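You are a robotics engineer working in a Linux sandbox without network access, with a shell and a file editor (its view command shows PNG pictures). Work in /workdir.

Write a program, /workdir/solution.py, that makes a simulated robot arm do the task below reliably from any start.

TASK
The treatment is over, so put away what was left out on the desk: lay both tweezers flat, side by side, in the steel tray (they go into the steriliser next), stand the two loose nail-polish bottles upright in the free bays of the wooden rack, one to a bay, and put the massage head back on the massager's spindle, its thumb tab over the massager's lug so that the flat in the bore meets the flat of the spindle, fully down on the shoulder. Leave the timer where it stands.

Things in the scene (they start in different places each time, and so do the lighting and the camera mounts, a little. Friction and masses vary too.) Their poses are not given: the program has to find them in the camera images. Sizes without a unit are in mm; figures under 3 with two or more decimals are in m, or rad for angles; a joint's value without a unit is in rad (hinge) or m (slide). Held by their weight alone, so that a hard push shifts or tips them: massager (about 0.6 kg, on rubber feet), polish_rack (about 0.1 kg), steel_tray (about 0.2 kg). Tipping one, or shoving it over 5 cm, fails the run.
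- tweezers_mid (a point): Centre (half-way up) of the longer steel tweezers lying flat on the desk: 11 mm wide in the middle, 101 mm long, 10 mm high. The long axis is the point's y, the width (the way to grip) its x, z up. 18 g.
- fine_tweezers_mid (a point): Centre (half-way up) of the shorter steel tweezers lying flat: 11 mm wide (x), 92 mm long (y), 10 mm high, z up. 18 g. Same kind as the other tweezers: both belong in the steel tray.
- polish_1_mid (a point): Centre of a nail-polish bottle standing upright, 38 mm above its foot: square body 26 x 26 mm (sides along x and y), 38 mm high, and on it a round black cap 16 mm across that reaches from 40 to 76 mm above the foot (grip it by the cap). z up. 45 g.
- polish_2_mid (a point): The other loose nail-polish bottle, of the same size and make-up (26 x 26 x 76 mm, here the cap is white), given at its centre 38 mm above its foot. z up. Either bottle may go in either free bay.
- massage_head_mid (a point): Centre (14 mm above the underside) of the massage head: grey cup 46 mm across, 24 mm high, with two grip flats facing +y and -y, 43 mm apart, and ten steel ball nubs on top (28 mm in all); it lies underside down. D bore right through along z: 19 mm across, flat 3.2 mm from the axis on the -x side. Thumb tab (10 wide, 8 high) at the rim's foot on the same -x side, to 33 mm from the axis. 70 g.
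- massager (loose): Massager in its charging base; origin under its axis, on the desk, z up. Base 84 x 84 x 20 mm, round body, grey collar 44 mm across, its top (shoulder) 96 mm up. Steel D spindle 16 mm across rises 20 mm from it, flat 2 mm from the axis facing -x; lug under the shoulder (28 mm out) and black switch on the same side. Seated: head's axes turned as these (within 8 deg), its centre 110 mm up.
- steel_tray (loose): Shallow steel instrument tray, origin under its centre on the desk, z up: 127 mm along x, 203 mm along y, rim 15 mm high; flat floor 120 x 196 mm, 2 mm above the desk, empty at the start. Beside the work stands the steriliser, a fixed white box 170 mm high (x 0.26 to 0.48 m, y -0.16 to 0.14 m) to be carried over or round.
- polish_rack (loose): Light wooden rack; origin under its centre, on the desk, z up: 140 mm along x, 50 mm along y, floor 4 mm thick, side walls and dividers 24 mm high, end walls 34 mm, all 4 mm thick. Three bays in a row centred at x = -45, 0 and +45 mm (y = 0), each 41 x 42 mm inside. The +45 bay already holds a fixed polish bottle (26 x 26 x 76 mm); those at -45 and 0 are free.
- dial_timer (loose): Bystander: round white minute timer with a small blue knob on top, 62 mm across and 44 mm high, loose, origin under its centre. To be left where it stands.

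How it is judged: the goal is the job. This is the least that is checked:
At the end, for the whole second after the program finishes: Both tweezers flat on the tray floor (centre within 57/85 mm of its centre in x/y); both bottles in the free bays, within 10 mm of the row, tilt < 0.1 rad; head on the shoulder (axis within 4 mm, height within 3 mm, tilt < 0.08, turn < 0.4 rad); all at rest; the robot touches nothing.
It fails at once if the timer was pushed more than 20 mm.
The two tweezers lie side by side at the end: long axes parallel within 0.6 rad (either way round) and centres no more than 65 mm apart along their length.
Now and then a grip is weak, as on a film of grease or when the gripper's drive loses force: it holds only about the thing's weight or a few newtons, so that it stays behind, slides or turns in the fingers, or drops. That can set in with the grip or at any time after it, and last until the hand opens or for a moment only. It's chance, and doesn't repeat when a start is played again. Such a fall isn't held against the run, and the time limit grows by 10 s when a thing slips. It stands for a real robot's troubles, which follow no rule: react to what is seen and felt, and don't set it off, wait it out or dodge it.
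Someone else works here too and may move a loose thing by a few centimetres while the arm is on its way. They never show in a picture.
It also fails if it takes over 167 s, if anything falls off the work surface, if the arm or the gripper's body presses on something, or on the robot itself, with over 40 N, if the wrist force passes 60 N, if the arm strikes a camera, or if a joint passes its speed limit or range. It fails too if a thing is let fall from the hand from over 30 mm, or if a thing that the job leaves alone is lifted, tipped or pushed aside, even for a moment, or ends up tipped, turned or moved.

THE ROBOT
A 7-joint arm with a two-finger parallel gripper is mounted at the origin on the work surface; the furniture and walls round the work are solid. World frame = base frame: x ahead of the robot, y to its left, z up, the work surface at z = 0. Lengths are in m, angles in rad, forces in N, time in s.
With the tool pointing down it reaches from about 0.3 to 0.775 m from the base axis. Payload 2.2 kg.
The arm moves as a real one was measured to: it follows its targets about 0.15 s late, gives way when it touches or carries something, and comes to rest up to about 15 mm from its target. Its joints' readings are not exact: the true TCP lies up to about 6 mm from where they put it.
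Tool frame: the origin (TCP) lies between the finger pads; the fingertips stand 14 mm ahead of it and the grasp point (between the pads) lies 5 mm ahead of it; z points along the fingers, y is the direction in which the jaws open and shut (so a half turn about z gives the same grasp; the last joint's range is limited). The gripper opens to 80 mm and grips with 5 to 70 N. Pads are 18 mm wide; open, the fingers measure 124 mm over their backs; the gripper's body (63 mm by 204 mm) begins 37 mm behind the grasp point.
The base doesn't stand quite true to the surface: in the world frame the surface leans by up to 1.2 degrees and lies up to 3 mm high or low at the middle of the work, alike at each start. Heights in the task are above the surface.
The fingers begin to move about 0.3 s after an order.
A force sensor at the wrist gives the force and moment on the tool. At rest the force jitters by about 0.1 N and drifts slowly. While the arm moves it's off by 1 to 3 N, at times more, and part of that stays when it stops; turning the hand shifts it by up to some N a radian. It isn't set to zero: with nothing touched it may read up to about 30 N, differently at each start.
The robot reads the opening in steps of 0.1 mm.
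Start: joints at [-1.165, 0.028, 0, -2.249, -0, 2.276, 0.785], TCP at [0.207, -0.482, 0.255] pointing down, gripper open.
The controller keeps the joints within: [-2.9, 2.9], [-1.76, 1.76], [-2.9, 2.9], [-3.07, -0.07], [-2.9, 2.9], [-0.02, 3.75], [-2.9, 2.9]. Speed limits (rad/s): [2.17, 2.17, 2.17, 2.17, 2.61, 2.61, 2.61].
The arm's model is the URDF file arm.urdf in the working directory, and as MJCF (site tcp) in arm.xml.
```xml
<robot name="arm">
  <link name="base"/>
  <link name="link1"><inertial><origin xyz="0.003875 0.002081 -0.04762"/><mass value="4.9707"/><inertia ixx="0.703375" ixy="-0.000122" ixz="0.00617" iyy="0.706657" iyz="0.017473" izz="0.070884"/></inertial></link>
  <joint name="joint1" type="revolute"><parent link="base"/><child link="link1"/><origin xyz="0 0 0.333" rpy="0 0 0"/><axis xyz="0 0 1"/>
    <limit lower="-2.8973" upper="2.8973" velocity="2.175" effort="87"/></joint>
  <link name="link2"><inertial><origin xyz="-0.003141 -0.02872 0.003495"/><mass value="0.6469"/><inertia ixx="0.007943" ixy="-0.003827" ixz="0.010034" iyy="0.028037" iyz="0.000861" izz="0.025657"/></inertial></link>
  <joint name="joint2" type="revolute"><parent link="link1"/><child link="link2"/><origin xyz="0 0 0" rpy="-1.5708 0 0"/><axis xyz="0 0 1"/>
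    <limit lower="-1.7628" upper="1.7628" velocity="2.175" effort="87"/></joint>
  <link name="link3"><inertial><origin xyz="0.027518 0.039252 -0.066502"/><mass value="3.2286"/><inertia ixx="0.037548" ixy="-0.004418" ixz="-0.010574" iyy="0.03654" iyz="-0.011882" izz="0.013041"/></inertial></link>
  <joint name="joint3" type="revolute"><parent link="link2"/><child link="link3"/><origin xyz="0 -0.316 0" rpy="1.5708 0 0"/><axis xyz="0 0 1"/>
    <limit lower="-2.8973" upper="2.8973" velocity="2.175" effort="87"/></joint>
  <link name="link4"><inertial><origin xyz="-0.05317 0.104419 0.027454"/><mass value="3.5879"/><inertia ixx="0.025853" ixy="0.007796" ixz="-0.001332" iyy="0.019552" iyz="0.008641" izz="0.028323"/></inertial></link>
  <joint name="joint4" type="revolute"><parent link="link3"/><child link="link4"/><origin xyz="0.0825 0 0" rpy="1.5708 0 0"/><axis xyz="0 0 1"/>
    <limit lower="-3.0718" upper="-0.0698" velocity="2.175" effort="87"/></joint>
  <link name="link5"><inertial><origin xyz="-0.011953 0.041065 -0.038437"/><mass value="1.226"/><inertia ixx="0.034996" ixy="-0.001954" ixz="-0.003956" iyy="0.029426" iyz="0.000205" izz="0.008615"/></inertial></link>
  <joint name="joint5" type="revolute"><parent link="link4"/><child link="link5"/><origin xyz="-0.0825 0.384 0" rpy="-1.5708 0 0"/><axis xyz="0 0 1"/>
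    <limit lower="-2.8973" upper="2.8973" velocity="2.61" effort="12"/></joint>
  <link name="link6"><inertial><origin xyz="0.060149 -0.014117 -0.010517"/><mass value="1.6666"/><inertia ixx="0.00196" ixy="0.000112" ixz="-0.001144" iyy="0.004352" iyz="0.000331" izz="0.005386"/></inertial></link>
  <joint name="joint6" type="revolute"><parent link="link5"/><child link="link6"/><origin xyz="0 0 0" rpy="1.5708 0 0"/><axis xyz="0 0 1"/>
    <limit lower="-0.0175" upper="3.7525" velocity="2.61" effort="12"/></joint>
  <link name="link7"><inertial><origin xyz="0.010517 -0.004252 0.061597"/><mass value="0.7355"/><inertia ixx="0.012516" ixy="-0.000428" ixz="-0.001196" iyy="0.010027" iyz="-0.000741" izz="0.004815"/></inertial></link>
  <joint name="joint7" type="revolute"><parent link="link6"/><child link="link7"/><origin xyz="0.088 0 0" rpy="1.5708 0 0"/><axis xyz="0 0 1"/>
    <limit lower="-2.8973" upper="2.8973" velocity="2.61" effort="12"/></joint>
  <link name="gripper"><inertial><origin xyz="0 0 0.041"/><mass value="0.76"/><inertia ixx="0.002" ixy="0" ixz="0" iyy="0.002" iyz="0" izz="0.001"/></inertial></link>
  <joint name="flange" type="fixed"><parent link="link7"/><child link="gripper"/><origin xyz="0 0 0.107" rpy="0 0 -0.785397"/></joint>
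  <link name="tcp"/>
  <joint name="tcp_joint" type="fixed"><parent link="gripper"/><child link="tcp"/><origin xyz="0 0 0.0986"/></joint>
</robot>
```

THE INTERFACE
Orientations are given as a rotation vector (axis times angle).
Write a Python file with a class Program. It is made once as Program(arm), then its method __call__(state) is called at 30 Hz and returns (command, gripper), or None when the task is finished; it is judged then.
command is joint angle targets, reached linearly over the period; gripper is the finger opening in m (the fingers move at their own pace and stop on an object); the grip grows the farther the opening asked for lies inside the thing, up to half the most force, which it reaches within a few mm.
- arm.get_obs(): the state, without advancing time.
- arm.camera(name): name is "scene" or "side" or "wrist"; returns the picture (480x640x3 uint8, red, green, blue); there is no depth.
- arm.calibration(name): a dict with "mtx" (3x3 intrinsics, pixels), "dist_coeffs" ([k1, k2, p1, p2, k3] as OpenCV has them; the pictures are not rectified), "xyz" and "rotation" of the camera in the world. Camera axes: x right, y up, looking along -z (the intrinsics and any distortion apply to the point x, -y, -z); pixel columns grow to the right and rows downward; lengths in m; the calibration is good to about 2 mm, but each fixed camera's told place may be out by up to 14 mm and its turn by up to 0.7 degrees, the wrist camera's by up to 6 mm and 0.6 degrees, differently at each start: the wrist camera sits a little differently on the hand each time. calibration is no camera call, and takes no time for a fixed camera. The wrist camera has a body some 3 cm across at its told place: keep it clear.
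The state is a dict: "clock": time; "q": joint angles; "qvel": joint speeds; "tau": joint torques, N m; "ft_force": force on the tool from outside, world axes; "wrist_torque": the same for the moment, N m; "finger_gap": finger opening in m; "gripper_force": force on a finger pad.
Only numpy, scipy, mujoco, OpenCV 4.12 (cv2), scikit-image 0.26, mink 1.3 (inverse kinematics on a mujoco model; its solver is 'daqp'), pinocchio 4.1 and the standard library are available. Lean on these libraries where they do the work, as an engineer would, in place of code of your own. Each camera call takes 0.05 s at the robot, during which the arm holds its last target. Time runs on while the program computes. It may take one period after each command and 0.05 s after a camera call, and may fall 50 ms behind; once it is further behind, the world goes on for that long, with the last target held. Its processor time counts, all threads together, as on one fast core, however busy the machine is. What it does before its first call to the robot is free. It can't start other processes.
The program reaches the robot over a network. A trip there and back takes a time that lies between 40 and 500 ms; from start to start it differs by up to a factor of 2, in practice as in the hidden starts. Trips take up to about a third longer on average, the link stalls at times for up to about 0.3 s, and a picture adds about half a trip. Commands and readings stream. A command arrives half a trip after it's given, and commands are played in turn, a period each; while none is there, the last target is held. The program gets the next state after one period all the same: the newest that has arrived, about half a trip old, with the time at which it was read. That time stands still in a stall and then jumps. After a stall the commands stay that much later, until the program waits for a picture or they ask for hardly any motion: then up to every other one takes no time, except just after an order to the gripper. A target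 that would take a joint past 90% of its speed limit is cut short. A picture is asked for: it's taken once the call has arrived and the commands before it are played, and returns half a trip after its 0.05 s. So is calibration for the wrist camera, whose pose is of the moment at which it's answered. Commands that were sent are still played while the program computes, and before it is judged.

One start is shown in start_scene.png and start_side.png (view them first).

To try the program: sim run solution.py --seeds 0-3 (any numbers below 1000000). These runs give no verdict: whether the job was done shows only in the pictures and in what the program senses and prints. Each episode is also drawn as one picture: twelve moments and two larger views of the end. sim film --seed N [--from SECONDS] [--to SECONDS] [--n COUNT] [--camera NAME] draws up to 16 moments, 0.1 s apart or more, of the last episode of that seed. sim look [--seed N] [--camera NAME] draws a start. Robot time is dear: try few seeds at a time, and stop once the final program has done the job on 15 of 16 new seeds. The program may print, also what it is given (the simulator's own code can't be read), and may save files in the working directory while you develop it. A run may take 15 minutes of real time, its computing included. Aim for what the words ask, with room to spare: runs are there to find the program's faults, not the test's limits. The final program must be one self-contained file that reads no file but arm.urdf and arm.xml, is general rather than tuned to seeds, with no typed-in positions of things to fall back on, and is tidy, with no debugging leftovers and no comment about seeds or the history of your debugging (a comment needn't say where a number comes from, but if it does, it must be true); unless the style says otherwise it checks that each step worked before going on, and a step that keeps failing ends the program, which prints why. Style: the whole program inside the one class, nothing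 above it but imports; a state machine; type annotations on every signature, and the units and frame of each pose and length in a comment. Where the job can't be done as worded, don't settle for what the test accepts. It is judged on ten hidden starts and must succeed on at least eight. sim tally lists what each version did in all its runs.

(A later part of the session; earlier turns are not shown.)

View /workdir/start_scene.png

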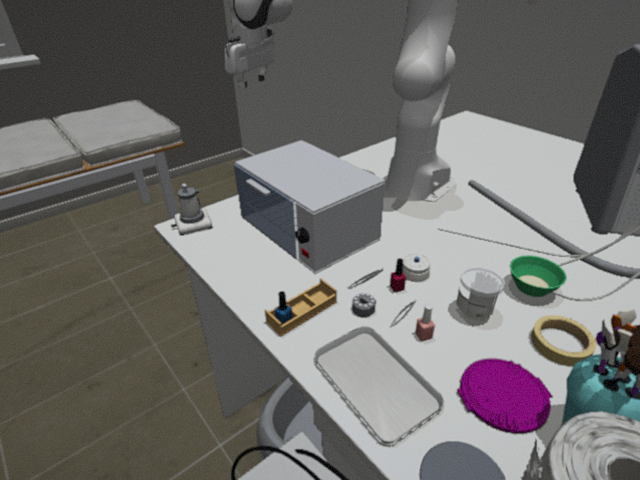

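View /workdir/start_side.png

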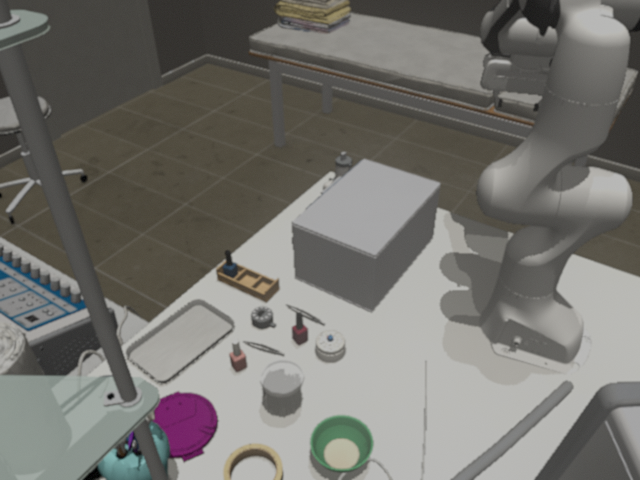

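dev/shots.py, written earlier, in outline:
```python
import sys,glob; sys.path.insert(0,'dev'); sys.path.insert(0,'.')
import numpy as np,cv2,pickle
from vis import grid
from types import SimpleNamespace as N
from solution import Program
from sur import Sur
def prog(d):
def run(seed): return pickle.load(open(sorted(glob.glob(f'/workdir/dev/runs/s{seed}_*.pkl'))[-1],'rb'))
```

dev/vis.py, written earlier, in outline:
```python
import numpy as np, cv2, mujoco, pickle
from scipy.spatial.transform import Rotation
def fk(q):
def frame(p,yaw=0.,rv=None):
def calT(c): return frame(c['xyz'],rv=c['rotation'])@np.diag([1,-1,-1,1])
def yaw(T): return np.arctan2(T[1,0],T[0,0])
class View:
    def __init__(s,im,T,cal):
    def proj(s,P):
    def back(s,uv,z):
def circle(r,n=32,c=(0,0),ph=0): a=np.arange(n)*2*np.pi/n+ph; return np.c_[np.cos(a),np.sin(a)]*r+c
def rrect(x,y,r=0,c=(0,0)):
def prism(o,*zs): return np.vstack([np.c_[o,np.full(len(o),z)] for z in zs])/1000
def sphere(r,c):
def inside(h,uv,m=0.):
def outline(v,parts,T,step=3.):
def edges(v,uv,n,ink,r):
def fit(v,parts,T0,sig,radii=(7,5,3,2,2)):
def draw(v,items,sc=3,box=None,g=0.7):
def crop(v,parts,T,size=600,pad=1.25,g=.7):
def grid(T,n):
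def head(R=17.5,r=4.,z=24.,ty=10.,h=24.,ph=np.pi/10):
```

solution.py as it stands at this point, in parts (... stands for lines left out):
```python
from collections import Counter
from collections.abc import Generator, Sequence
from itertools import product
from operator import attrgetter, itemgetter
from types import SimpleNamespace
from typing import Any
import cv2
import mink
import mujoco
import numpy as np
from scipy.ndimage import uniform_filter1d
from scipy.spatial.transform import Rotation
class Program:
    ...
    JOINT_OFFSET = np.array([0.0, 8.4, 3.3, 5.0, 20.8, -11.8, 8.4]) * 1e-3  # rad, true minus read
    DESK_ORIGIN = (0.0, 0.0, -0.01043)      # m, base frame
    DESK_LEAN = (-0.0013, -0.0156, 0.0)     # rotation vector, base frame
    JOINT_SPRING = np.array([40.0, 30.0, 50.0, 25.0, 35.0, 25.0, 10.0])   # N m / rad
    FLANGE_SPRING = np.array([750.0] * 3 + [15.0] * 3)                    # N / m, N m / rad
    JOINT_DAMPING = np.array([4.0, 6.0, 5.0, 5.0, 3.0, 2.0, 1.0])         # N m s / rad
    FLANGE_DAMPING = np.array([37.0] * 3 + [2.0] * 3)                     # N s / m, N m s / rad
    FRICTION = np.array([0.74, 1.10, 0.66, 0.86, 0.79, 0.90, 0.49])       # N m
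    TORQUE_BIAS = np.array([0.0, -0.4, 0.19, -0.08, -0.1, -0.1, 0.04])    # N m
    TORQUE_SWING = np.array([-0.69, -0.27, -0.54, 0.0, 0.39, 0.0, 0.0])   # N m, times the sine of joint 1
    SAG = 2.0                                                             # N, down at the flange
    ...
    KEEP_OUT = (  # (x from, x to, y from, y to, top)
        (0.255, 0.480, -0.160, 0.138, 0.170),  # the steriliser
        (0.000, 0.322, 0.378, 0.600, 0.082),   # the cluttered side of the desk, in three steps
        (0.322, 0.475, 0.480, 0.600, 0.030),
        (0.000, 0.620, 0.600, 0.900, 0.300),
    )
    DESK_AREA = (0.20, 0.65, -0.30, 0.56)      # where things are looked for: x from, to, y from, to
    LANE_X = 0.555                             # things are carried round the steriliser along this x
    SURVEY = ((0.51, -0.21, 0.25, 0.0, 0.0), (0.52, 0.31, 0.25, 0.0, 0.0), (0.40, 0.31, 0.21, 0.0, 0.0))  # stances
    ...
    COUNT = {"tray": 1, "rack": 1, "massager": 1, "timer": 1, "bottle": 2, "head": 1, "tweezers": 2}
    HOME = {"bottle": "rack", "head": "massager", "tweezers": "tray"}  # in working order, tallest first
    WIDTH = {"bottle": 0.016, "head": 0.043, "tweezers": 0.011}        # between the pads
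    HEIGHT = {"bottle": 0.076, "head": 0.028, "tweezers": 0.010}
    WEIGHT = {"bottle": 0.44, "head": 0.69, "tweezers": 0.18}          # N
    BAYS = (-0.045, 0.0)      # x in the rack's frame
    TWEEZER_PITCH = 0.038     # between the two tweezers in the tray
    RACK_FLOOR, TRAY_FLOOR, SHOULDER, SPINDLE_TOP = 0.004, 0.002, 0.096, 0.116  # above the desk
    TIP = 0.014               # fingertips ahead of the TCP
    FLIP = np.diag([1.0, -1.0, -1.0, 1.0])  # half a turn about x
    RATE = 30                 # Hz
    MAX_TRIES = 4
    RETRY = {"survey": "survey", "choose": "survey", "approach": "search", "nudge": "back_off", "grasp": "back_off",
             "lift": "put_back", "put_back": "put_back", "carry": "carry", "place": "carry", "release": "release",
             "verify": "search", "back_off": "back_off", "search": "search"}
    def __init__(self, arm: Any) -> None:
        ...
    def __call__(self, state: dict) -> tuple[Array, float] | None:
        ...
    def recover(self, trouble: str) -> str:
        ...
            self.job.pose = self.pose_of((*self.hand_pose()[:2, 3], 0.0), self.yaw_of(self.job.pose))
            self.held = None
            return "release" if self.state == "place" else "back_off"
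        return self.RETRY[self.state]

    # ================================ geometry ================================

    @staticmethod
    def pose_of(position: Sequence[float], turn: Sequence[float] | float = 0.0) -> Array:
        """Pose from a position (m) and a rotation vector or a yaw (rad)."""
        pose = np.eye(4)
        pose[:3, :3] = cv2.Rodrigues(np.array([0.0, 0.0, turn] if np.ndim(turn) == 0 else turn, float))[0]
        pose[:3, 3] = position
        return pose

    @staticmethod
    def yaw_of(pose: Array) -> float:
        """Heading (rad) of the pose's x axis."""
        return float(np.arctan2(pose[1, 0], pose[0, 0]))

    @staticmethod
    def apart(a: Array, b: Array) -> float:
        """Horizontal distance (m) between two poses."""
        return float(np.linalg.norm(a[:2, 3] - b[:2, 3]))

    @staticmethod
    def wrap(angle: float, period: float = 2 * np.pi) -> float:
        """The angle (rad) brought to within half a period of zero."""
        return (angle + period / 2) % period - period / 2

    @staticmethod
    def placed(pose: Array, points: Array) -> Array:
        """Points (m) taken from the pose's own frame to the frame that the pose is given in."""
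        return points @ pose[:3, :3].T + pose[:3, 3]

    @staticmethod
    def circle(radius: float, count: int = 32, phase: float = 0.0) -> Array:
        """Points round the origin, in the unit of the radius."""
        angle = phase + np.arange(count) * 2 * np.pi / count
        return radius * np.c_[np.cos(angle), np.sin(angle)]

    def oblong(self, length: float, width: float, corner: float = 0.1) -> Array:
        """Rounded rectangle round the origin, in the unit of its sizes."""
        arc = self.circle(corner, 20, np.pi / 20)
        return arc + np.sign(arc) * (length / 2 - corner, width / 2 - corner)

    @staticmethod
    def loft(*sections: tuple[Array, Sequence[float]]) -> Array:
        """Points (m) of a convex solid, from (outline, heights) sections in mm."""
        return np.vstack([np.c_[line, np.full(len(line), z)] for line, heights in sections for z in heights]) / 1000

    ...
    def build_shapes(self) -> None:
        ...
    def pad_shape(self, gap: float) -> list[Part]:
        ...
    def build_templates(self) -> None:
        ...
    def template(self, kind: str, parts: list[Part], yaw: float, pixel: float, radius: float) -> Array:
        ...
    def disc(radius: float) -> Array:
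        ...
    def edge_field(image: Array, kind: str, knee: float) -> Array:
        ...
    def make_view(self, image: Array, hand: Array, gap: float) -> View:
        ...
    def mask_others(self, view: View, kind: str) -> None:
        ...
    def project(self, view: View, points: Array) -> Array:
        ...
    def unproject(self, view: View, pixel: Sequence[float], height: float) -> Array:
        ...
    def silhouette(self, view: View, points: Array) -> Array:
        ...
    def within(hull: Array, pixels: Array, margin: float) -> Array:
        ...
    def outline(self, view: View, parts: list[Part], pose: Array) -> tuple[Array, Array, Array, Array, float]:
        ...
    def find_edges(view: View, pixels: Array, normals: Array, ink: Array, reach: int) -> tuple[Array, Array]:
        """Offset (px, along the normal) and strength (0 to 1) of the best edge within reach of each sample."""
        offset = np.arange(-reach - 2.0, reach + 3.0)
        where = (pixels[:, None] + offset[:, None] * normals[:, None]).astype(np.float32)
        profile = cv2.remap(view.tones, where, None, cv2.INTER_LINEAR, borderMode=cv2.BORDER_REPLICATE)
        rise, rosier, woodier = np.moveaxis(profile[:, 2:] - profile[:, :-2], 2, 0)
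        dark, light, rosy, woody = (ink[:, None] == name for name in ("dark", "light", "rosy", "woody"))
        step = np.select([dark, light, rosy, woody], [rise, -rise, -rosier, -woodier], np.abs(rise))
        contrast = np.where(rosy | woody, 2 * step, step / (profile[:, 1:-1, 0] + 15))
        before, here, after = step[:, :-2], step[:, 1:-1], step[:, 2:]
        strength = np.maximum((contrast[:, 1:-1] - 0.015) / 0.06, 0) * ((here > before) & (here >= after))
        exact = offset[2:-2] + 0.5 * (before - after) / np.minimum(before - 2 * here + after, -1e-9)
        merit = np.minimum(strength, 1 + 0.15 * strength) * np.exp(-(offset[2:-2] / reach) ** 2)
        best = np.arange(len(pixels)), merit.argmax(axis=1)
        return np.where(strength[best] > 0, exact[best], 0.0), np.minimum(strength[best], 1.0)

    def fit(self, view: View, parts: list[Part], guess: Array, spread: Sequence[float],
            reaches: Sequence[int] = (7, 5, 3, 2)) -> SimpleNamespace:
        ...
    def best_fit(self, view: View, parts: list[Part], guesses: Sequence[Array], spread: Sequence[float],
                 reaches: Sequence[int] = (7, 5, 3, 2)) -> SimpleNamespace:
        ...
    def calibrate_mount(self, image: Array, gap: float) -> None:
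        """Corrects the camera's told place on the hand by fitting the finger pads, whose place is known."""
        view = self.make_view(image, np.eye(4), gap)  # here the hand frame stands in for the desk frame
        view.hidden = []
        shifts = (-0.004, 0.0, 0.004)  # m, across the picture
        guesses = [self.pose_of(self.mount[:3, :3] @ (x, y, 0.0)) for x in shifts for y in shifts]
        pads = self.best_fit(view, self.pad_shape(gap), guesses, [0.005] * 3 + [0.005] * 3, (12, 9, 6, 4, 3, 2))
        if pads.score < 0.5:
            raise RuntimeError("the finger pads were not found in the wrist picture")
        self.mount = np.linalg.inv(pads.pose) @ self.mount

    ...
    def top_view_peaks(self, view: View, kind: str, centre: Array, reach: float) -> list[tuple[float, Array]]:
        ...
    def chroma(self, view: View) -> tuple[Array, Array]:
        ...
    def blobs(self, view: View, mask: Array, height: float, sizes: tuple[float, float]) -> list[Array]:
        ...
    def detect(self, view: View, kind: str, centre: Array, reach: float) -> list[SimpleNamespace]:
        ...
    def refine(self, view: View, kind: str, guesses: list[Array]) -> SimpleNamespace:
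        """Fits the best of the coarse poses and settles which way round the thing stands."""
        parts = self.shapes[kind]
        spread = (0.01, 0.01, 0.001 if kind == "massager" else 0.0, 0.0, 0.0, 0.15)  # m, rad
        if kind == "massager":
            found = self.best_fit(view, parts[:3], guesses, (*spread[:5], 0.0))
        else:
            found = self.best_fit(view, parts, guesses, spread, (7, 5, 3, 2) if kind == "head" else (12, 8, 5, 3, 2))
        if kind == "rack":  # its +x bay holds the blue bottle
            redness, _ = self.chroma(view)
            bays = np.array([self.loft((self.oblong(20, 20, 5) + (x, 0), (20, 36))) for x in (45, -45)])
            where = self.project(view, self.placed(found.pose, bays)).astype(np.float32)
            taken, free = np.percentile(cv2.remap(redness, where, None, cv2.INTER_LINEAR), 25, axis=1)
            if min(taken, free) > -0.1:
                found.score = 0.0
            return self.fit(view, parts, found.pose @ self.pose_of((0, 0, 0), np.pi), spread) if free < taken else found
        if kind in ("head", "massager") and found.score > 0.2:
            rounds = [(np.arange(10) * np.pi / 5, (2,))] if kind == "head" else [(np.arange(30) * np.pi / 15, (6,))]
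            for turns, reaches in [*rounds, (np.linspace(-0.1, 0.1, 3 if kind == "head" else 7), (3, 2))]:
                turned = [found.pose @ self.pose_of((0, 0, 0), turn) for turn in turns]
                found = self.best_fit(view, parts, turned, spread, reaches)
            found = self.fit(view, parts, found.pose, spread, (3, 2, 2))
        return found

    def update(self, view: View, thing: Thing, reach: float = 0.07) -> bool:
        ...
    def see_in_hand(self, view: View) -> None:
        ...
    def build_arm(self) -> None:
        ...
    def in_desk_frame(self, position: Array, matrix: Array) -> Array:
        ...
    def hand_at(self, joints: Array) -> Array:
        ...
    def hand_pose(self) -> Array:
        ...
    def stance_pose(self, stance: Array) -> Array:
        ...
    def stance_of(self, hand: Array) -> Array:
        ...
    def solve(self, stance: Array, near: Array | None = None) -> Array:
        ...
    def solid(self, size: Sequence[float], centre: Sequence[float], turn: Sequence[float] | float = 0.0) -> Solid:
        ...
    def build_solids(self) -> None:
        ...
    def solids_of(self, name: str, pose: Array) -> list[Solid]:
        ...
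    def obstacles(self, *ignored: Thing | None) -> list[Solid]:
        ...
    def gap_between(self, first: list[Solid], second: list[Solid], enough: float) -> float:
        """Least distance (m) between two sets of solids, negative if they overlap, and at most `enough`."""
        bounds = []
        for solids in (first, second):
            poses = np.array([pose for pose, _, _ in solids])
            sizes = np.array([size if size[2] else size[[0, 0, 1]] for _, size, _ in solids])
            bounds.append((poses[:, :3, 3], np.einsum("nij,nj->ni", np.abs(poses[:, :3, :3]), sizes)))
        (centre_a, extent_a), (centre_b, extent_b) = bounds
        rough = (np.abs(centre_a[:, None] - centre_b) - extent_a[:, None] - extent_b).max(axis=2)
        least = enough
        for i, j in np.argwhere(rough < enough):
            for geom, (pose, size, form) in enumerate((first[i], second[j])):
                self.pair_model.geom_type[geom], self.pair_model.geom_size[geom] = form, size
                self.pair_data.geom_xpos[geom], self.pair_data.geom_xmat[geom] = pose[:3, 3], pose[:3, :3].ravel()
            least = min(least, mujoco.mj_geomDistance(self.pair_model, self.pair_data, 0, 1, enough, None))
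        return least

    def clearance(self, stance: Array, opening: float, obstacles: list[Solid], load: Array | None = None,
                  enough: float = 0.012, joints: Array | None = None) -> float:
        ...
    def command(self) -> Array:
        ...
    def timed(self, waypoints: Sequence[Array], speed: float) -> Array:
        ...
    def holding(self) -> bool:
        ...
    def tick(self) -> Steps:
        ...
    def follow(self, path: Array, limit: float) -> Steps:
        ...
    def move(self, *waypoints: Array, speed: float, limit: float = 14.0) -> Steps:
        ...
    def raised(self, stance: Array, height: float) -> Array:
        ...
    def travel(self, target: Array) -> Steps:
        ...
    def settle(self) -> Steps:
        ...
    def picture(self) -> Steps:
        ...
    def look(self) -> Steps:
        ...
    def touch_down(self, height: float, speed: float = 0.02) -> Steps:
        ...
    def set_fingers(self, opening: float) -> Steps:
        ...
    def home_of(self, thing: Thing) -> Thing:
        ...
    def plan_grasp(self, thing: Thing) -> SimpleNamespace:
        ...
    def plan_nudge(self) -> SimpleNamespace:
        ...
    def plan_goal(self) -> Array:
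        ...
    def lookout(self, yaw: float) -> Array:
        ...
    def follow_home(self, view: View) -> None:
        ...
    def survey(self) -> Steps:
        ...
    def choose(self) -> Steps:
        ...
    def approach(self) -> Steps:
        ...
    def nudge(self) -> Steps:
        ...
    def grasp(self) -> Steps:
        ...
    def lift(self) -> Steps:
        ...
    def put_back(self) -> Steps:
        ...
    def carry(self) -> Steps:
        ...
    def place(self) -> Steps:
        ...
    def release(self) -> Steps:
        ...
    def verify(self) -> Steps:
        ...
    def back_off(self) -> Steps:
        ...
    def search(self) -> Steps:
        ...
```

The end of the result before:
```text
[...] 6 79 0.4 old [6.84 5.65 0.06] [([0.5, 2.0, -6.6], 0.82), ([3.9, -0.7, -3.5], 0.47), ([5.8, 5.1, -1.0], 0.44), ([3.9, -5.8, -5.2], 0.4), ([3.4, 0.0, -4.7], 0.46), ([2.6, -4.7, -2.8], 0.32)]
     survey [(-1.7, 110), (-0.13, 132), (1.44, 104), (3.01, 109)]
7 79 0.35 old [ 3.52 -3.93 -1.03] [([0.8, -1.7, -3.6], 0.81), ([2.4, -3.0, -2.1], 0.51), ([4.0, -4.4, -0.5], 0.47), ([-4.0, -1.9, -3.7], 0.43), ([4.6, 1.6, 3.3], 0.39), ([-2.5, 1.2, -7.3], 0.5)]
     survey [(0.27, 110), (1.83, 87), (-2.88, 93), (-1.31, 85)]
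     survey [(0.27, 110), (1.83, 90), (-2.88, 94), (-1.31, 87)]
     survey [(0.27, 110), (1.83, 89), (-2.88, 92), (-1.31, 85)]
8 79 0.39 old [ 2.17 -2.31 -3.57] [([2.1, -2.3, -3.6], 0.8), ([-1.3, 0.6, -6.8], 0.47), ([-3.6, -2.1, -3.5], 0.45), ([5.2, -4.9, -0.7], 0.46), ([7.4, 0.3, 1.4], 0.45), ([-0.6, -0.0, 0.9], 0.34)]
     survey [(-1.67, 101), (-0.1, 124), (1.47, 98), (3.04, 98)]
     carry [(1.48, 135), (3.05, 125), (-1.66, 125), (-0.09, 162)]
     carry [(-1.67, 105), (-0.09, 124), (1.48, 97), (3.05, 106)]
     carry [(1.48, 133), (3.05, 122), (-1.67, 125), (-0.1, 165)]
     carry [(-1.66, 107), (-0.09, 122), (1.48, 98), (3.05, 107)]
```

```bash
cd /workdir && python - <<'E'
s=open('solution.py').read()
def rep(a,b):
    global s
    assert s.count(a)==1,(s.count(a),a)
    s=s.replace(a,b)
a=s.index("    @staticmethod\n    def find_edges"); b=s.index("        before, here, after = step")
s=s[:a]+'''    @staticmethod
    def edge_step(inside: Array, outside: Array, ink: Array) -> tuple[Array, Array]:
        """The step in tone across an edge, positive if it suits the ink, and the contrast that it amounts to."""
        rise, rosier, woodier = np.moveaxis(outside - inside, 2, 0)
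        dark, light, rosy, woody = (ink[:, None] == name for name in ("dark", "light", "rosy", "woody"))
        step = np.select([dark, light, rosy, woody], [rise, -rise, -rosier, -woodier], np.abs(rise))
        return step, np.where(rosy | woody, 2 * step, step / ((inside[..., 0] + outside[..., 0]) / 2 + 15))

    @staticmethod
    def sample(image: Array, pixels: Array) -> Array:
        """The image's values at a two-dimensional array of pixels."""
        return cv2.remap(image, pixels.astype(np.float32), None, cv2.INTER_LINEAR, borderMode=cv2.BORDER_REPLICATE)

    def sweep(self, view: View, parts: list[Part], guess: Array, extent: Sequence[float], pitch: float) -> Array:
        """The guessed pose shifted to where its outline lies best on edges, tried on a grid of this pitch (m)
        out to the extent (m) along each of the desk's axes."""
        points, _, normals, ink, _ = self.outline(view, parts, guess)
        if len(points) < 15:
            return guess
        shifts = np.array(list(product(*(pitch * np.arange(-(e // pitch), e // pitch + 1) for e in extent))))
        pixels = self.project(view, points[::2, None] + shifts)
        inside, outside = (self.sample(view.tones, pixels + side * normals[::2, None]) for side in (-2.0, 2.0))
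        merit = np.tanh(np.maximum(self.edge_step(inside, outside, ink[::2])[1], 0) / 0.2).mean(axis=0)
        return self.pose_of(shifts[merit.argmax()]) @ guess

    def find_edges(self, view: View, pixels: Array, normals: Array, ink: Array, reach: int) -> tuple[Array, Array]:
        """Offset (px, along the normal) and strength (0 to 1) of the best edge within reach of each sample."""
        offset = np.arange(-reach - 2.0, reach + 3.0)
        profile = self.sample(view.tones, pixels[:, None] + offset[:, None] * normals[:, None])
        step, contrast = self.edge_step(profile[:, :-2], profile[:, 2:], ink)
'''+s[b:]
a=s.index("        shifts = (-0.004, 0.0, 0.004)"); b=s.index("            raise RuntimeError(\"the finger pads")
s=s[:a]+'''        parts = self.pad_shape(gap)
        pads = self.fit(view, parts, self.sweep(view, parts, np.eye(4), [0.0081] * 3, 0.0008), [0.005] * 6, (6, 4, 3, 2, 2))
        if pads.score < 0.62:
'''+s[b:]
rep('''            found = self.best_fit(view, parts, guesses, spread, (7, 5, 3, 2) if kind == "head" else (12, 8, 5, 3, 2))
''','''            if kind != "head":
                guesses = [self.sweep(view, parts, guess @ self.pose_of((0, 0, 0), turn), (0.014, 0.014, 0.0), 0.0012)
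                           for guess in guesses for turn in (-0.035, 0.0, 0.035)]
            found = self.best_fit(view, parts, guesses, spread)
''')
rep('''            rounds = [(np.arange(10) * np.pi / 5, (2,))] if kind == "head" else [(np.arange(30) * np.pi / 15, (6,))]
            for turns, reaches in [*rounds, (np.linspace(-0.1, 0.1, 3 if kind == "head" else 7), (3, 2))]:
                turned = [found.pose @ self.pose_of((0, 0, 0), turn) for turn in turns]
                found = self.best_fit(view, parts, turned, spread, reaches)
            found = self.fit(view, parts, found.pose, spread, (3, 2, 2))
''','''            symmetry = 10 if kind == "head" else 4  # of the ring of nubs, of the square base
            fine = np.linspace(-0.1, 0.1, 3) if kind == "head" else np.linspace(-0.8, 0.8, 25)
            for turns in (fine, np.arange(symmetry) * 2 * np.pi / symmetry, (-0.04, 0.0, 0.04)):
                turned = [found.pose @ self.pose_of((0, 0, 0), turn) for turn in turns]
                found = self.best_fit(view, parts, turned, spread, (4, 2))
            found = self.fit(view, parts, found.pose, spread, (3, 2, 2))
''')
rep('''            least = min(least, mujoco.mj_geomDistance(self.pair_model, self.pair_data, 0, 1, enough, None))
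''','''            exact = (mujoco.mj_geomDistance(self.pair_model, self.pair_data, 0, 1, enough, None)
                     or mujoco.mj_geomDistance(self.pair_model, self.pair_data, 1, 0, enough, None))
            least = min(least, max(exact, rough[i, j]))  # MuJoCo gives a false zero for some pairs of boxes
''')
open('solution.py','w').write(s)
E
cat > dev/t5.py <<'E'
import sys,time; sys.path.insert(0,'dev')
from shots import *
import vis
kind=sys.argv[1]; out=[]
for seed in map(int,sys.argv[2:]):
    d=run(seed); P=prog(d); P.mount=d['told'].copy(); t=time.time(); P.calibrate_mount(np.mean([s['im'] for s in d['shots'][1:3]],0),.08); print(seed,'mount',(P.mount-d['mount'])[:3,3]*1000,round(time.time()-t,2))
    for n,s in enumerate(d['shots']):
        if (s['state']=='survey' and n<3) or (s['state']=='carry' and P.HOME[s['job'].split()[0]]==kind) or (s['state']=='approach' and s['job'].startswith(kind)):
            v=restore(P,s); t=time.time(); R=P.detect(v,kind,P.unproject(v,(320,220),0),.2); print('   ',s['state'],round(time.time()-t,2),[(r.pose[:3,3]*1000,round(P.yaw_of(r.pose),3),round(float(r.score),2),round(float(r.seen),2)) for r in R])
            for r in R[:1]:
                _,uv,*_=P.outline(v,P.shapes[kind],r.pose); c=(uv.max(0)+uv.min(0))/2; sc=480/(1.2*(uv.max(0)-uv.min(0)).max()); A=np.array([[sc,0,240-sc*c[0]],[0,sc,240-sc*c[1]]])
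                im=cv2.warpAffine((255*(s['im'][...,::-1]/255.)**.7).astype(np.uint8),A,(480,480),flags=cv2.INTER_CUBIC)
                for u in uv: cv2.circle(im,tuple(np.round((A@np.r_[u,1])*16).astype(int)),14,(0,255,0),-1,cv2.LINE_AA,4)
                cv2.putText(im,f'{seed} {r.score:.2f}',(4,14),0,.5,(0,255,255)); out.append(im)
cv2.imwrite(f'dev/m_{kind}.png',grid(out[:16],4))
E
for k in tray rack massager; do OMP_NUM_THREADS=1 python dev/t5.py $k 0 5 6 7 8 | sed 's/array//g'; done
```

View /workdir/dev/m_tray.png

View /workdir/dev/m_massager.png

```text
0 mount [ 0.06 -0.08 -0.06] 0.15
    survey 0.24 []
    survey 0.18 [(([557.5 , 398.16,  -0.  ]), 3.029, 0.74, 1.0)]
    survey 0.25 []
    carry 0.23 [(([556.59, 398.02,  -0.  ]), 3.032, 0.8, 0.67)]
    carry 0.22 [(([551.61, 398.52,  -0.  ]), 3.026, 0.77, 0.68)]
5 mount [-0.01 -0.03 -0.  ] 0.11
    survey 0.24 []
    survey 0.18 [(([560.76, 419.66,  -0.  ]), -0.051, 0.67, 1.0)]
    survey 0.27 []
6 mount [ 0.01 -0.03 -0.02] 0.13
    survey 0.28 []
    survey 0.18 [(([554.06, 401.36,  -0.  ]), -0.024, 0.65, 1.0)]
    survey 0.24 []
7 mount [ 0.01 -0.01 -0.01] 0.1
    survey 0.19 []
    survey 0.18 [(([554.8, 422. ,  -0. ]), 3.083, 0.68, 1.0)]
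    survey 0.25 []
8 mount [0.   0.04 0.01] 0.13
    survey 0.25 []
    survey 0.19 [(([550.14, 426.54,  -0.  ]), 0.076, 0.63, 1.0)]
    survey 0.25 []
0 mount [ 0.06 -0.08 -0.06] 0.13
    survey 0.08 []
    survey 0.22 [(([555.91, 213.6 ,  -0.  ]), -0.102, 0.75, 1.0)]
    survey 0.25 []
    carry 0.3 [(([555.26, 212.92,  -0.  ]), -0.092, 0.67, 1.0)]
    carry 0.28 [(([556.82, 212.32,  -0.  ]), -0.1, 0.93, 0.84)]
5 mount [-0.01 -0.03 -0.  ] 0.11
    survey 0.19 [(([ 519.63, -228.11,   -0.  ]), -0.053, 0.93, 1.0)]
    survey 0.25 []
    survey 0.29 []
    carry 0.22 [(([ 519.87, -228.01,   -0.  ]), -0.046, 0.64, 1.0)]
6 mount [ 0.01 -0.03 -0.02] 0.13
    survey 0.21 [(([ 550.08, -240.94,   -0.  ]), 0.076, 0.95, 1.0)]
    survey 0.24 []
    survey 0.27 []
    carry 0.21 [(([ 551.46, -240.53,   -0.  ]), 0.084, 0.62, 1.0)]
    carry 0.21 [(([ 551.46, -240.59,   -0.  ]), 0.084, 0.63, 1.0)]
    carry 0.21 [(([ 551.48, -240.55,   -0.  ]), 0.084, 0.63, 1.0)]
    carry 0.22 [(([ 551.46, -240.56,   -0.  ]), 0.084, 0.62, 1.0)]
7 mount [ 0.01 -0.01 -0.01] 0.12
    survey 0.08 []
    survey 0.22 [(([545.02, 212.65,  -0.  ]), -0.036, 0.78, 1.0)]
    survey 0.24 []
8 mount [0.   0.04 0.01] 0.12
    survey 0.24 [(([ 522.31, -236.52,   -0.  ]), -0.044, 0.98, 1.0)]
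    survey 0.18 []
    survey 0.19 []
    carry 0.25 [(([ 522.5 , -235.68,   -0.  ]), -0.041, 0.77, 1.0)]
    carry 0.25 [(([ 521.78, -236.51,   -0.  ]), -0.044, 0.93, 0.84)]
0 mount [ 0.06 -0.08 -0.06] 0.08
    survey 0.18 [(([ 543.62, -228.62,   -0.09]), 0.195, 0.57, 1.0)]
    survey 0.06 []
    survey 0.06 []
    carry 0.3 [(([ 544.13, -229.09,   -0.32]), 0.194, 0.51, 1.0)]
5 mount [-0.01 -0.03 -0.  ] 0.13
    survey 0.32 []
    survey 0.29 [(([540.89, 206.09,  -0.36]), -0.357, 0.63, 1.0)]
    survey 0.2 []
6 mount [ 0.01 -0.03 -0.02] 0.08
    survey 0.05 []
    survey 0.2 [(([559.1 , 209.88,  -0.55]), -0.126, 0.67, 1.0)]
    survey 0.21 []
7 mount [ 0.01 -0.01 -0.01] 0.09
    survey 0.2 [(([ 555.94, -236.42,   -0.38]), 0.266, 0.6, 1.0)]
    survey 0.28 []
    survey 0.31 []
8 mount [0.   0.04 0.01] 0.13
    survey 0.29 []
    survey 0.31 [(([557.05, 205.85,  -0.34]), -0.097, 0.65, 1.0)]
    survey 0.34 []
    carry 0.36 [(([557.95, 206.35,  -0.94]), -0.096, 0.65, 1.0)]
    carry 0.41 [(([557.84, 205.47,  -1.26]), -0.093, 0.57, 1.0)]
    carry 0.46 [(([557.44, 206.65,  -1.09]), -0.097, 0.65, 1.0)]
    carry 0.4 [(([557.84, 205.43,  -1.46]), -0.093, 0.57, 1.0)]
```

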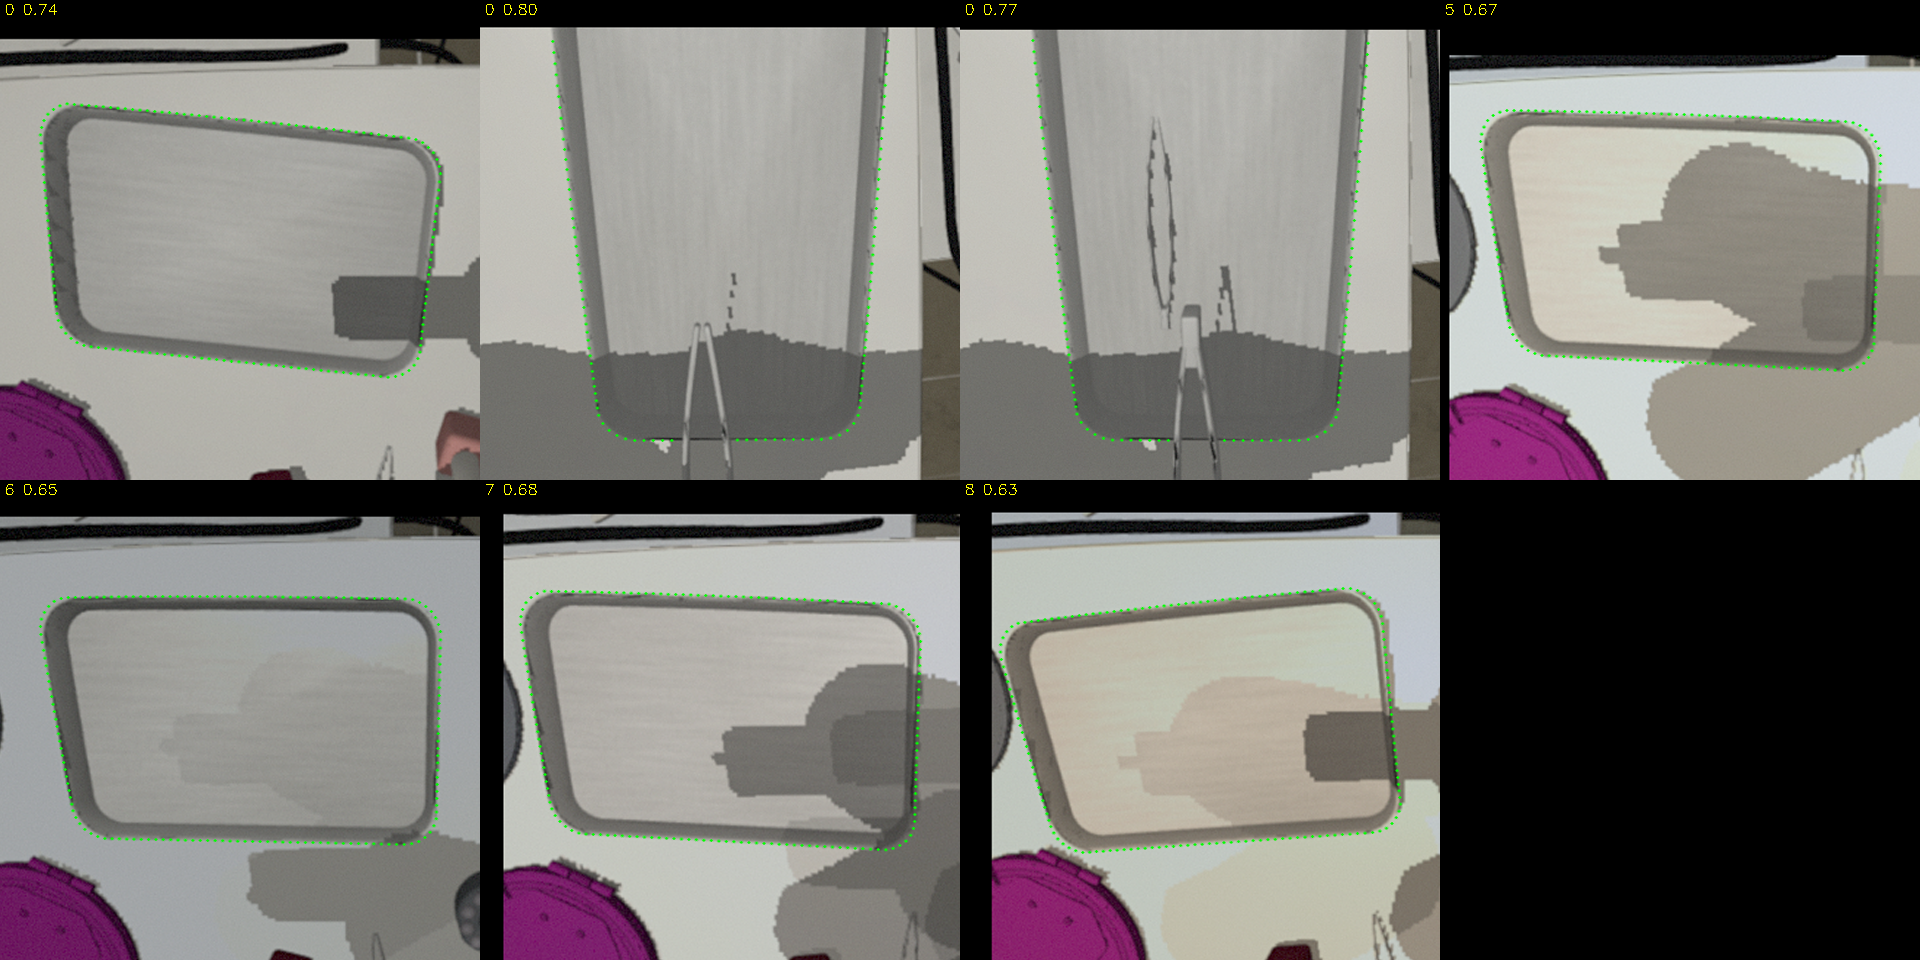

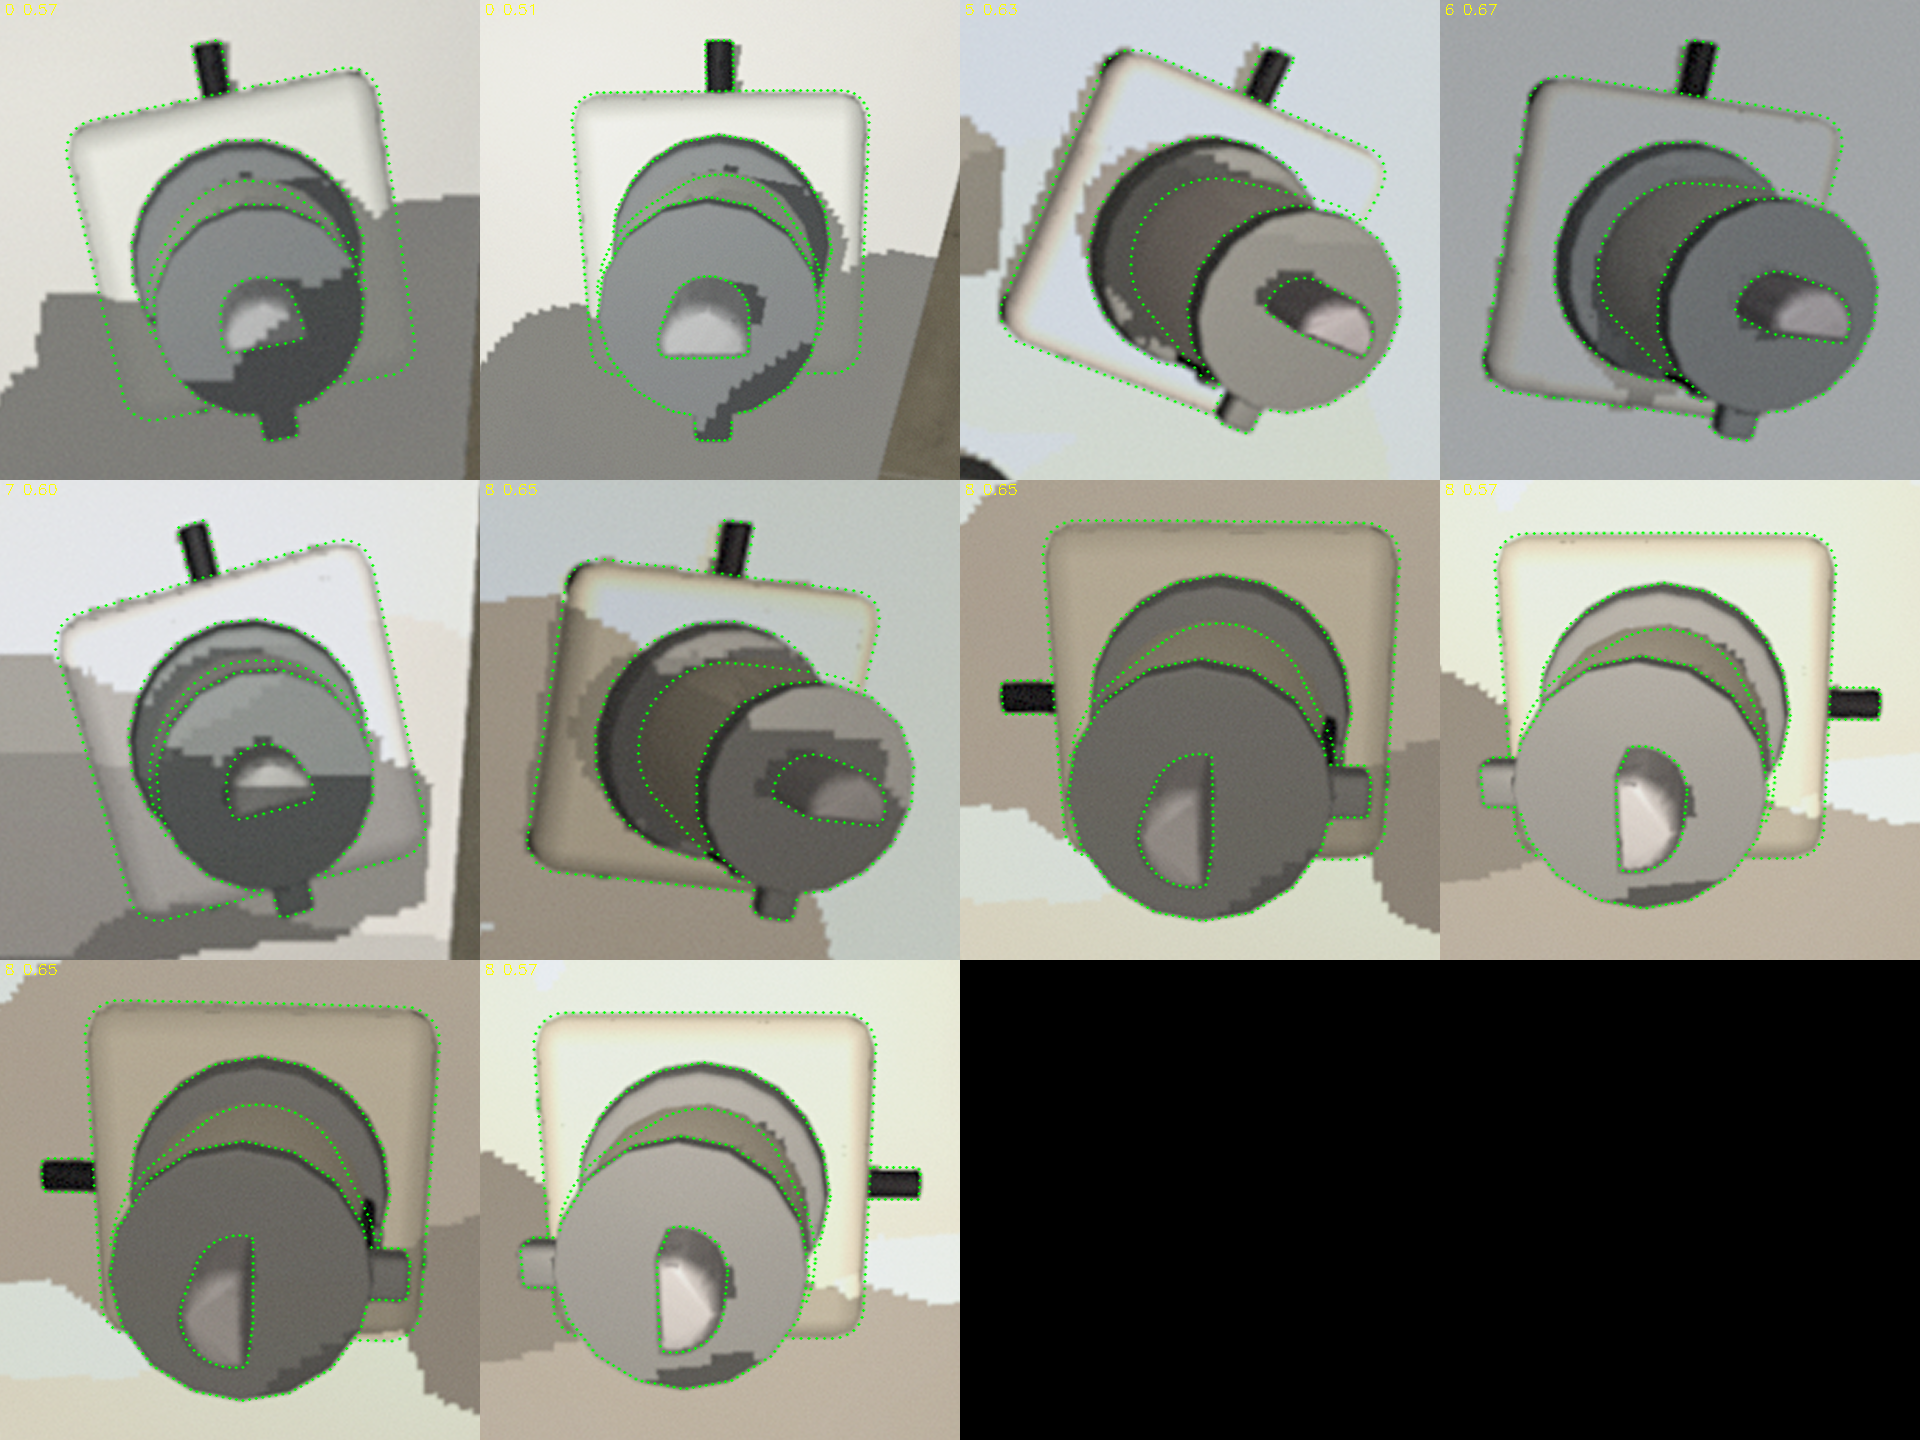

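```bash
cd /workdir && cat > dev/shape.py <<'E'
import sys,time; sys.path.insert(0,'dev')
from shots import *
kind=sys.argv[1]; V=[]
P0=prog(run(0)); loft,circle,oblong=P0.loft,P0.circle,P0.oblong
def shape(p):
    if kind=='rack': return [(loft((oblong(136,p['w']),(p['z0'],p['h']))),'woody',0),*[(loft((oblong(4,p['w2'])+(x*(p['l']/2-2),0),(p['z0'],p['e']))),'woody',0) for x in(-1,1)],*P0.shapes['rack'][3:]]
    if kind=='tray': return [(loft((oblong(p['x'],p['y'],p['r']),(p['h'],)),(oblong(p['x']-p['i'],p['y']-p['i'],p['r']),(0,))),'any',0)]
    if kind=='massager':
        sp,st=(np.maximum(circle(r),(-2,-r)) for r in (p['sr'],p['sr2']))
        return [(loft((circle(p['cr'],16),(p['cz'],96))),'dark',0),(loft((circle(p['rr'],16),(p['rz0'],p['rz1']))),'dark',1),(loft((circle(p['b0']),(p['rz1'],)),(circle(p['b1']),(p['bz'],)),(circle(p['b2']),(88,))),'any',2),(loft((oblong(p['B'],p['B'],p['Br']),(p['Bz0'],p['Bz1']))),'any',3),(loft((oblong(p['lx']-20,p['ly'],1)-(10+p['lx']/2,0),(p['lz0'],p['lz1']))),'dark',0),(loft((sp,(96,p['sz'])),(st,(116,))),'any',4),(loft((oblong(p['px']-42,p['py'])+(21+p['px']/2,0),(p['pz0'],p['pz1']))),'dark',5)]
    if kind=='head':
        sphere=np.vstack([np.c_[circle(p['br']*np.cos(a),16,a),np.full(16,p['br']*np.sin(a))] for a in np.linspace(p['a0'],1.4,9)])
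        cup,top=(np.clip(circle(r,48),(-r,f-r),(r,r-f)) for r,f in ((p['R'],p['R']-p['F']),(p['R2'],max(0,p['R2']-p['F']))))
        return [(loft((cup,(p['z0'],p['z1'])),(top,(p['z2'],))),'dark',0),*[((sphere+(*xy,p['bz']))/1000,'light',1) for xy in circle(p['bR'],10,np.pi/10)],P0.shapes['head'][11],(loft((np.maximum(circle(p['bore']),(-3.2,-20)),(p['boz'],))),'any',2)]
p=dict(rack=dict(w=49.5,w2=48.5,l=139.6,h=24,e=34,z0=0),tray=dict(x=126,y=202,r=22,h=15,i=6),massager=dict(cr=21.95,cz=88,rr=30.95,rz0=20,rz1=29,b0=20.9,b1=22.5,bz=60,b2=22,B=84,Br=8.5,Bz0=7,Bz1=13,lx=28.4,ly=7.6,lz0=87,lz1=93,sr=7.9,sr2=6.2,sz=114.3,px=55.7,py=7.6,pz0=7,pz1=12),head=dict(br=3.92,a0=-1.2,R=23,F=21.5,R2=20,z0=0,z1=21,z2=24,bz=23.9,bR=16.55,bore=9.5,boz=23.7))[kind]
for seed in map(int,sys.argv[2:]):
    d=run(seed); P=prog(d)
    for n,s in enumerate(d['shots']):
        if (s['state']=='survey' and n<3) or (s['state']=='carry' and P.HOME[s['job'].split()[0]]==kind) or (s['state']=='approach' and s['job'].startswith(kind)):
            v=restore(P,s); R=P.detect(v,kind,P.unproject(v,(320,220),0),.2)
            if R: T=R[0].pose; T[2,3]=0; V.append([P,v,T,(.01,.01,0,0,0,.1),f'{seed}{s["state"]}'])
        if kind=='head' and s['job']=='head' and s['state'] in('lift','carry'):
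            v=restore(P,s); V.append([P,N(camera=P.mount,tones=v.tones,hidden=v.fingers),s['held'],(.003,.001,.003,.01,.03,.03),f'{seed}{s["state"]}'])
def ev(p,keep=False):
    sh=shape(p); F=[P.fit(v,sh,T,sp,(3,2)) for P,v,T,sp,_ in V]
    if keep:
        for x,f in zip(V,F): x[2]=f.pose
    return np.mean([f.score for f in F]),F
best,F=ev(p,True); print(len(V),best)
for step in (.8,.4,.2):
  for rep in range(2):
    for k in p:
        for sg in (1,-1):
            while True:
                q={**p,k:p[k]+sg*step*(.3 if k in('a0','br','bR','cr') else 1)}; e,_=ev(q)
                if e>best+3e-4: p,best=q,e
                else: break
    best,F=ev(p,True)
print(kind,best,{k:round(v,2) for k,v in p.items()}); print([(x[4],(f.pose[:3,3]*1000).round(1).tolist(),round(float(f.score),2)) for x,f in zip(V,F)])
E
for k in tray rack massager head; do OMP_NUM_THREADS=1 python dev/shape.py $k 0 5 6 7 8 > dev/sh_$k.txt & done; wait; cat dev/sh_*.txt
```

```text
18 0.5978856196737021
head 0.7148924043048741 {'br': 3.56, 'a0': -1.92, 'R': 23, 'F': 21.7, 'R2': 19.2, 'z0': 1.0, 'z1': 21.4, 'z2': 24, 'bz': 24.9, 'bR': 16.49, 'bore': 9.5, 'boz': 23.7}
[('0survey', [349.4, 273.9, -0.0], 0.71), ('0survey', [349.5, 273.9, -0.0], 0.67), ('0approach', [350.1, 274.4, -0.0], 0.6), ('0lift', [-0.4, -0.1, -18.8], 0.51), ('0carry', [-0.5, 0.1, -18.7], 0.54), ('5survey', [451.6, 269.2, -0.0], 0.55), ('6survey', [445.4, 267.5, -0.0], 0.73), ('6survey', [445.8, 267.6, -0.0], 0.65), ('7survey', [444.7, 270.8, -0.0], 0.86), ('7survey', [445.2, 271.8, 0.0], 0.72), ('8survey', [349.5, 269.9, -0.0], 0.64), ('8survey', [349.9, 270.1, -0.0], 0.69), ('8approach', [350.3, 270.3, -0.0], 0.84), ('8lift', [-0.3, -0.1, -19.2], 0.83), ('8carry', [-0.3, -0.1, -19.3], 0.83), ('8carry', [-0.3, 0.1, -19.4], 0.83), ('8carry', [-0.3, -0.1, -19.4], 0.83), ('8carry', [-0.3, 0.1, -19.3], 0.84)]
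10 0.6965228253831599
massager 0.7465191263899551 {'cr': 21.95, 'cz': 88.4, 'rr': 30.95, 'rz0': 21.6, 'rz1': 27.2, 'b0': 21.3, 'b1': 23.7, 'bz': 60, 'b2': 21.2, 'B': 84, 'Br': 8.9, 'Bz0': 6.2, 'Bz1': 14.2, 'lx': 28.4, 'ly': 8.0, 'lz0': 88.2, 'lz1': 93.8, 'sr': 7.9, 'sr2': 6.2, 'sz': 115.9, 'px': 55.7, 'py': 6.8, 'pz0': 7.4, 'pz1': 12.8}
[('0survey', [543.8, -229.0, 0.0], 0.65), ('0carry', [544.3, -229.3, 0.0], 0.67), ('5survey', [541.2, 206.4, 0.0], 0.71), ('6survey', [559.3, 210.0, 0.0], 0.79), ('7survey', [556.2, -236.3, 0.0], 0.71), ('8survey', [557.3, 206.3, 0.0], 0.72), ('8carry', [558.0, 206.0, -0.0], 0.79), ('8carry', [557.7, 205.9, 0.0], 0.82), ('8carry', [557.5, 206.3, -0.0], 0.79), ('8carry', [557.7, 205.9, 0.0], 0.82)]
14 0.7760949773896888
rack 0.9435296188195864 {'w': 48.7, 'w2': 48.1, 'l': 138.8, 'h': 24.8, 'e': 34, 'z0': 2.0}
[('0survey', [556.3, 213.5, -0.0], 0.95), ('0carry', [556.1, 213.4, -0.0], 0.96), ('0carry', [557.2, 211.9, 0.0], 0.94), ('5survey', [519.8, -228.2, 0.0], 0.91), ('5carry', [519.4, -228.3, -0.0], 0.96), ('6survey', [550.4, -241.2, 0.0], 0.93), ('6carry', [551.0, -240.9, -0.0], 0.96), ('6carry', [551.0, -240.9, -0.0], 0.96), ('6carry', [551.0, -240.9, -0.0], 0.96), ('6carry', [551.0, -240.9, -0.0], 0.96), ('7survey', [545.5, 212.9, -0.0], 0.97), ('8survey', [522.6, -236.3, 0.0], 0.91), ('8carry', [522.3, -236.1, 0.0], 0.97), ('8carry', [522.2, -236.3, 0.0], 0.86)]
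7 0.7580500035594645
tray 0.8185475651866748 {'x': 126.8, 'y': 203.2, 'r': 22.8, 'h': 14.8, 'i': 6}
[('0survey', [557.7, 397.5, 0.0], 0.85), ('0carry', [556.9, 397.6, 0.0], 0.87), ('0carry', [551.9, 398.2, 0.0], 0.88), ('5survey', [560.6, 419.8, -0.0], 0.8), ('6survey', [554.2, 401.2, -0.0], 0.77), ('7survey', [554.8, 422.1, -0.0], 0.79), ('8survey', [550.3, 426.8, -0.0], 0.78)]
```

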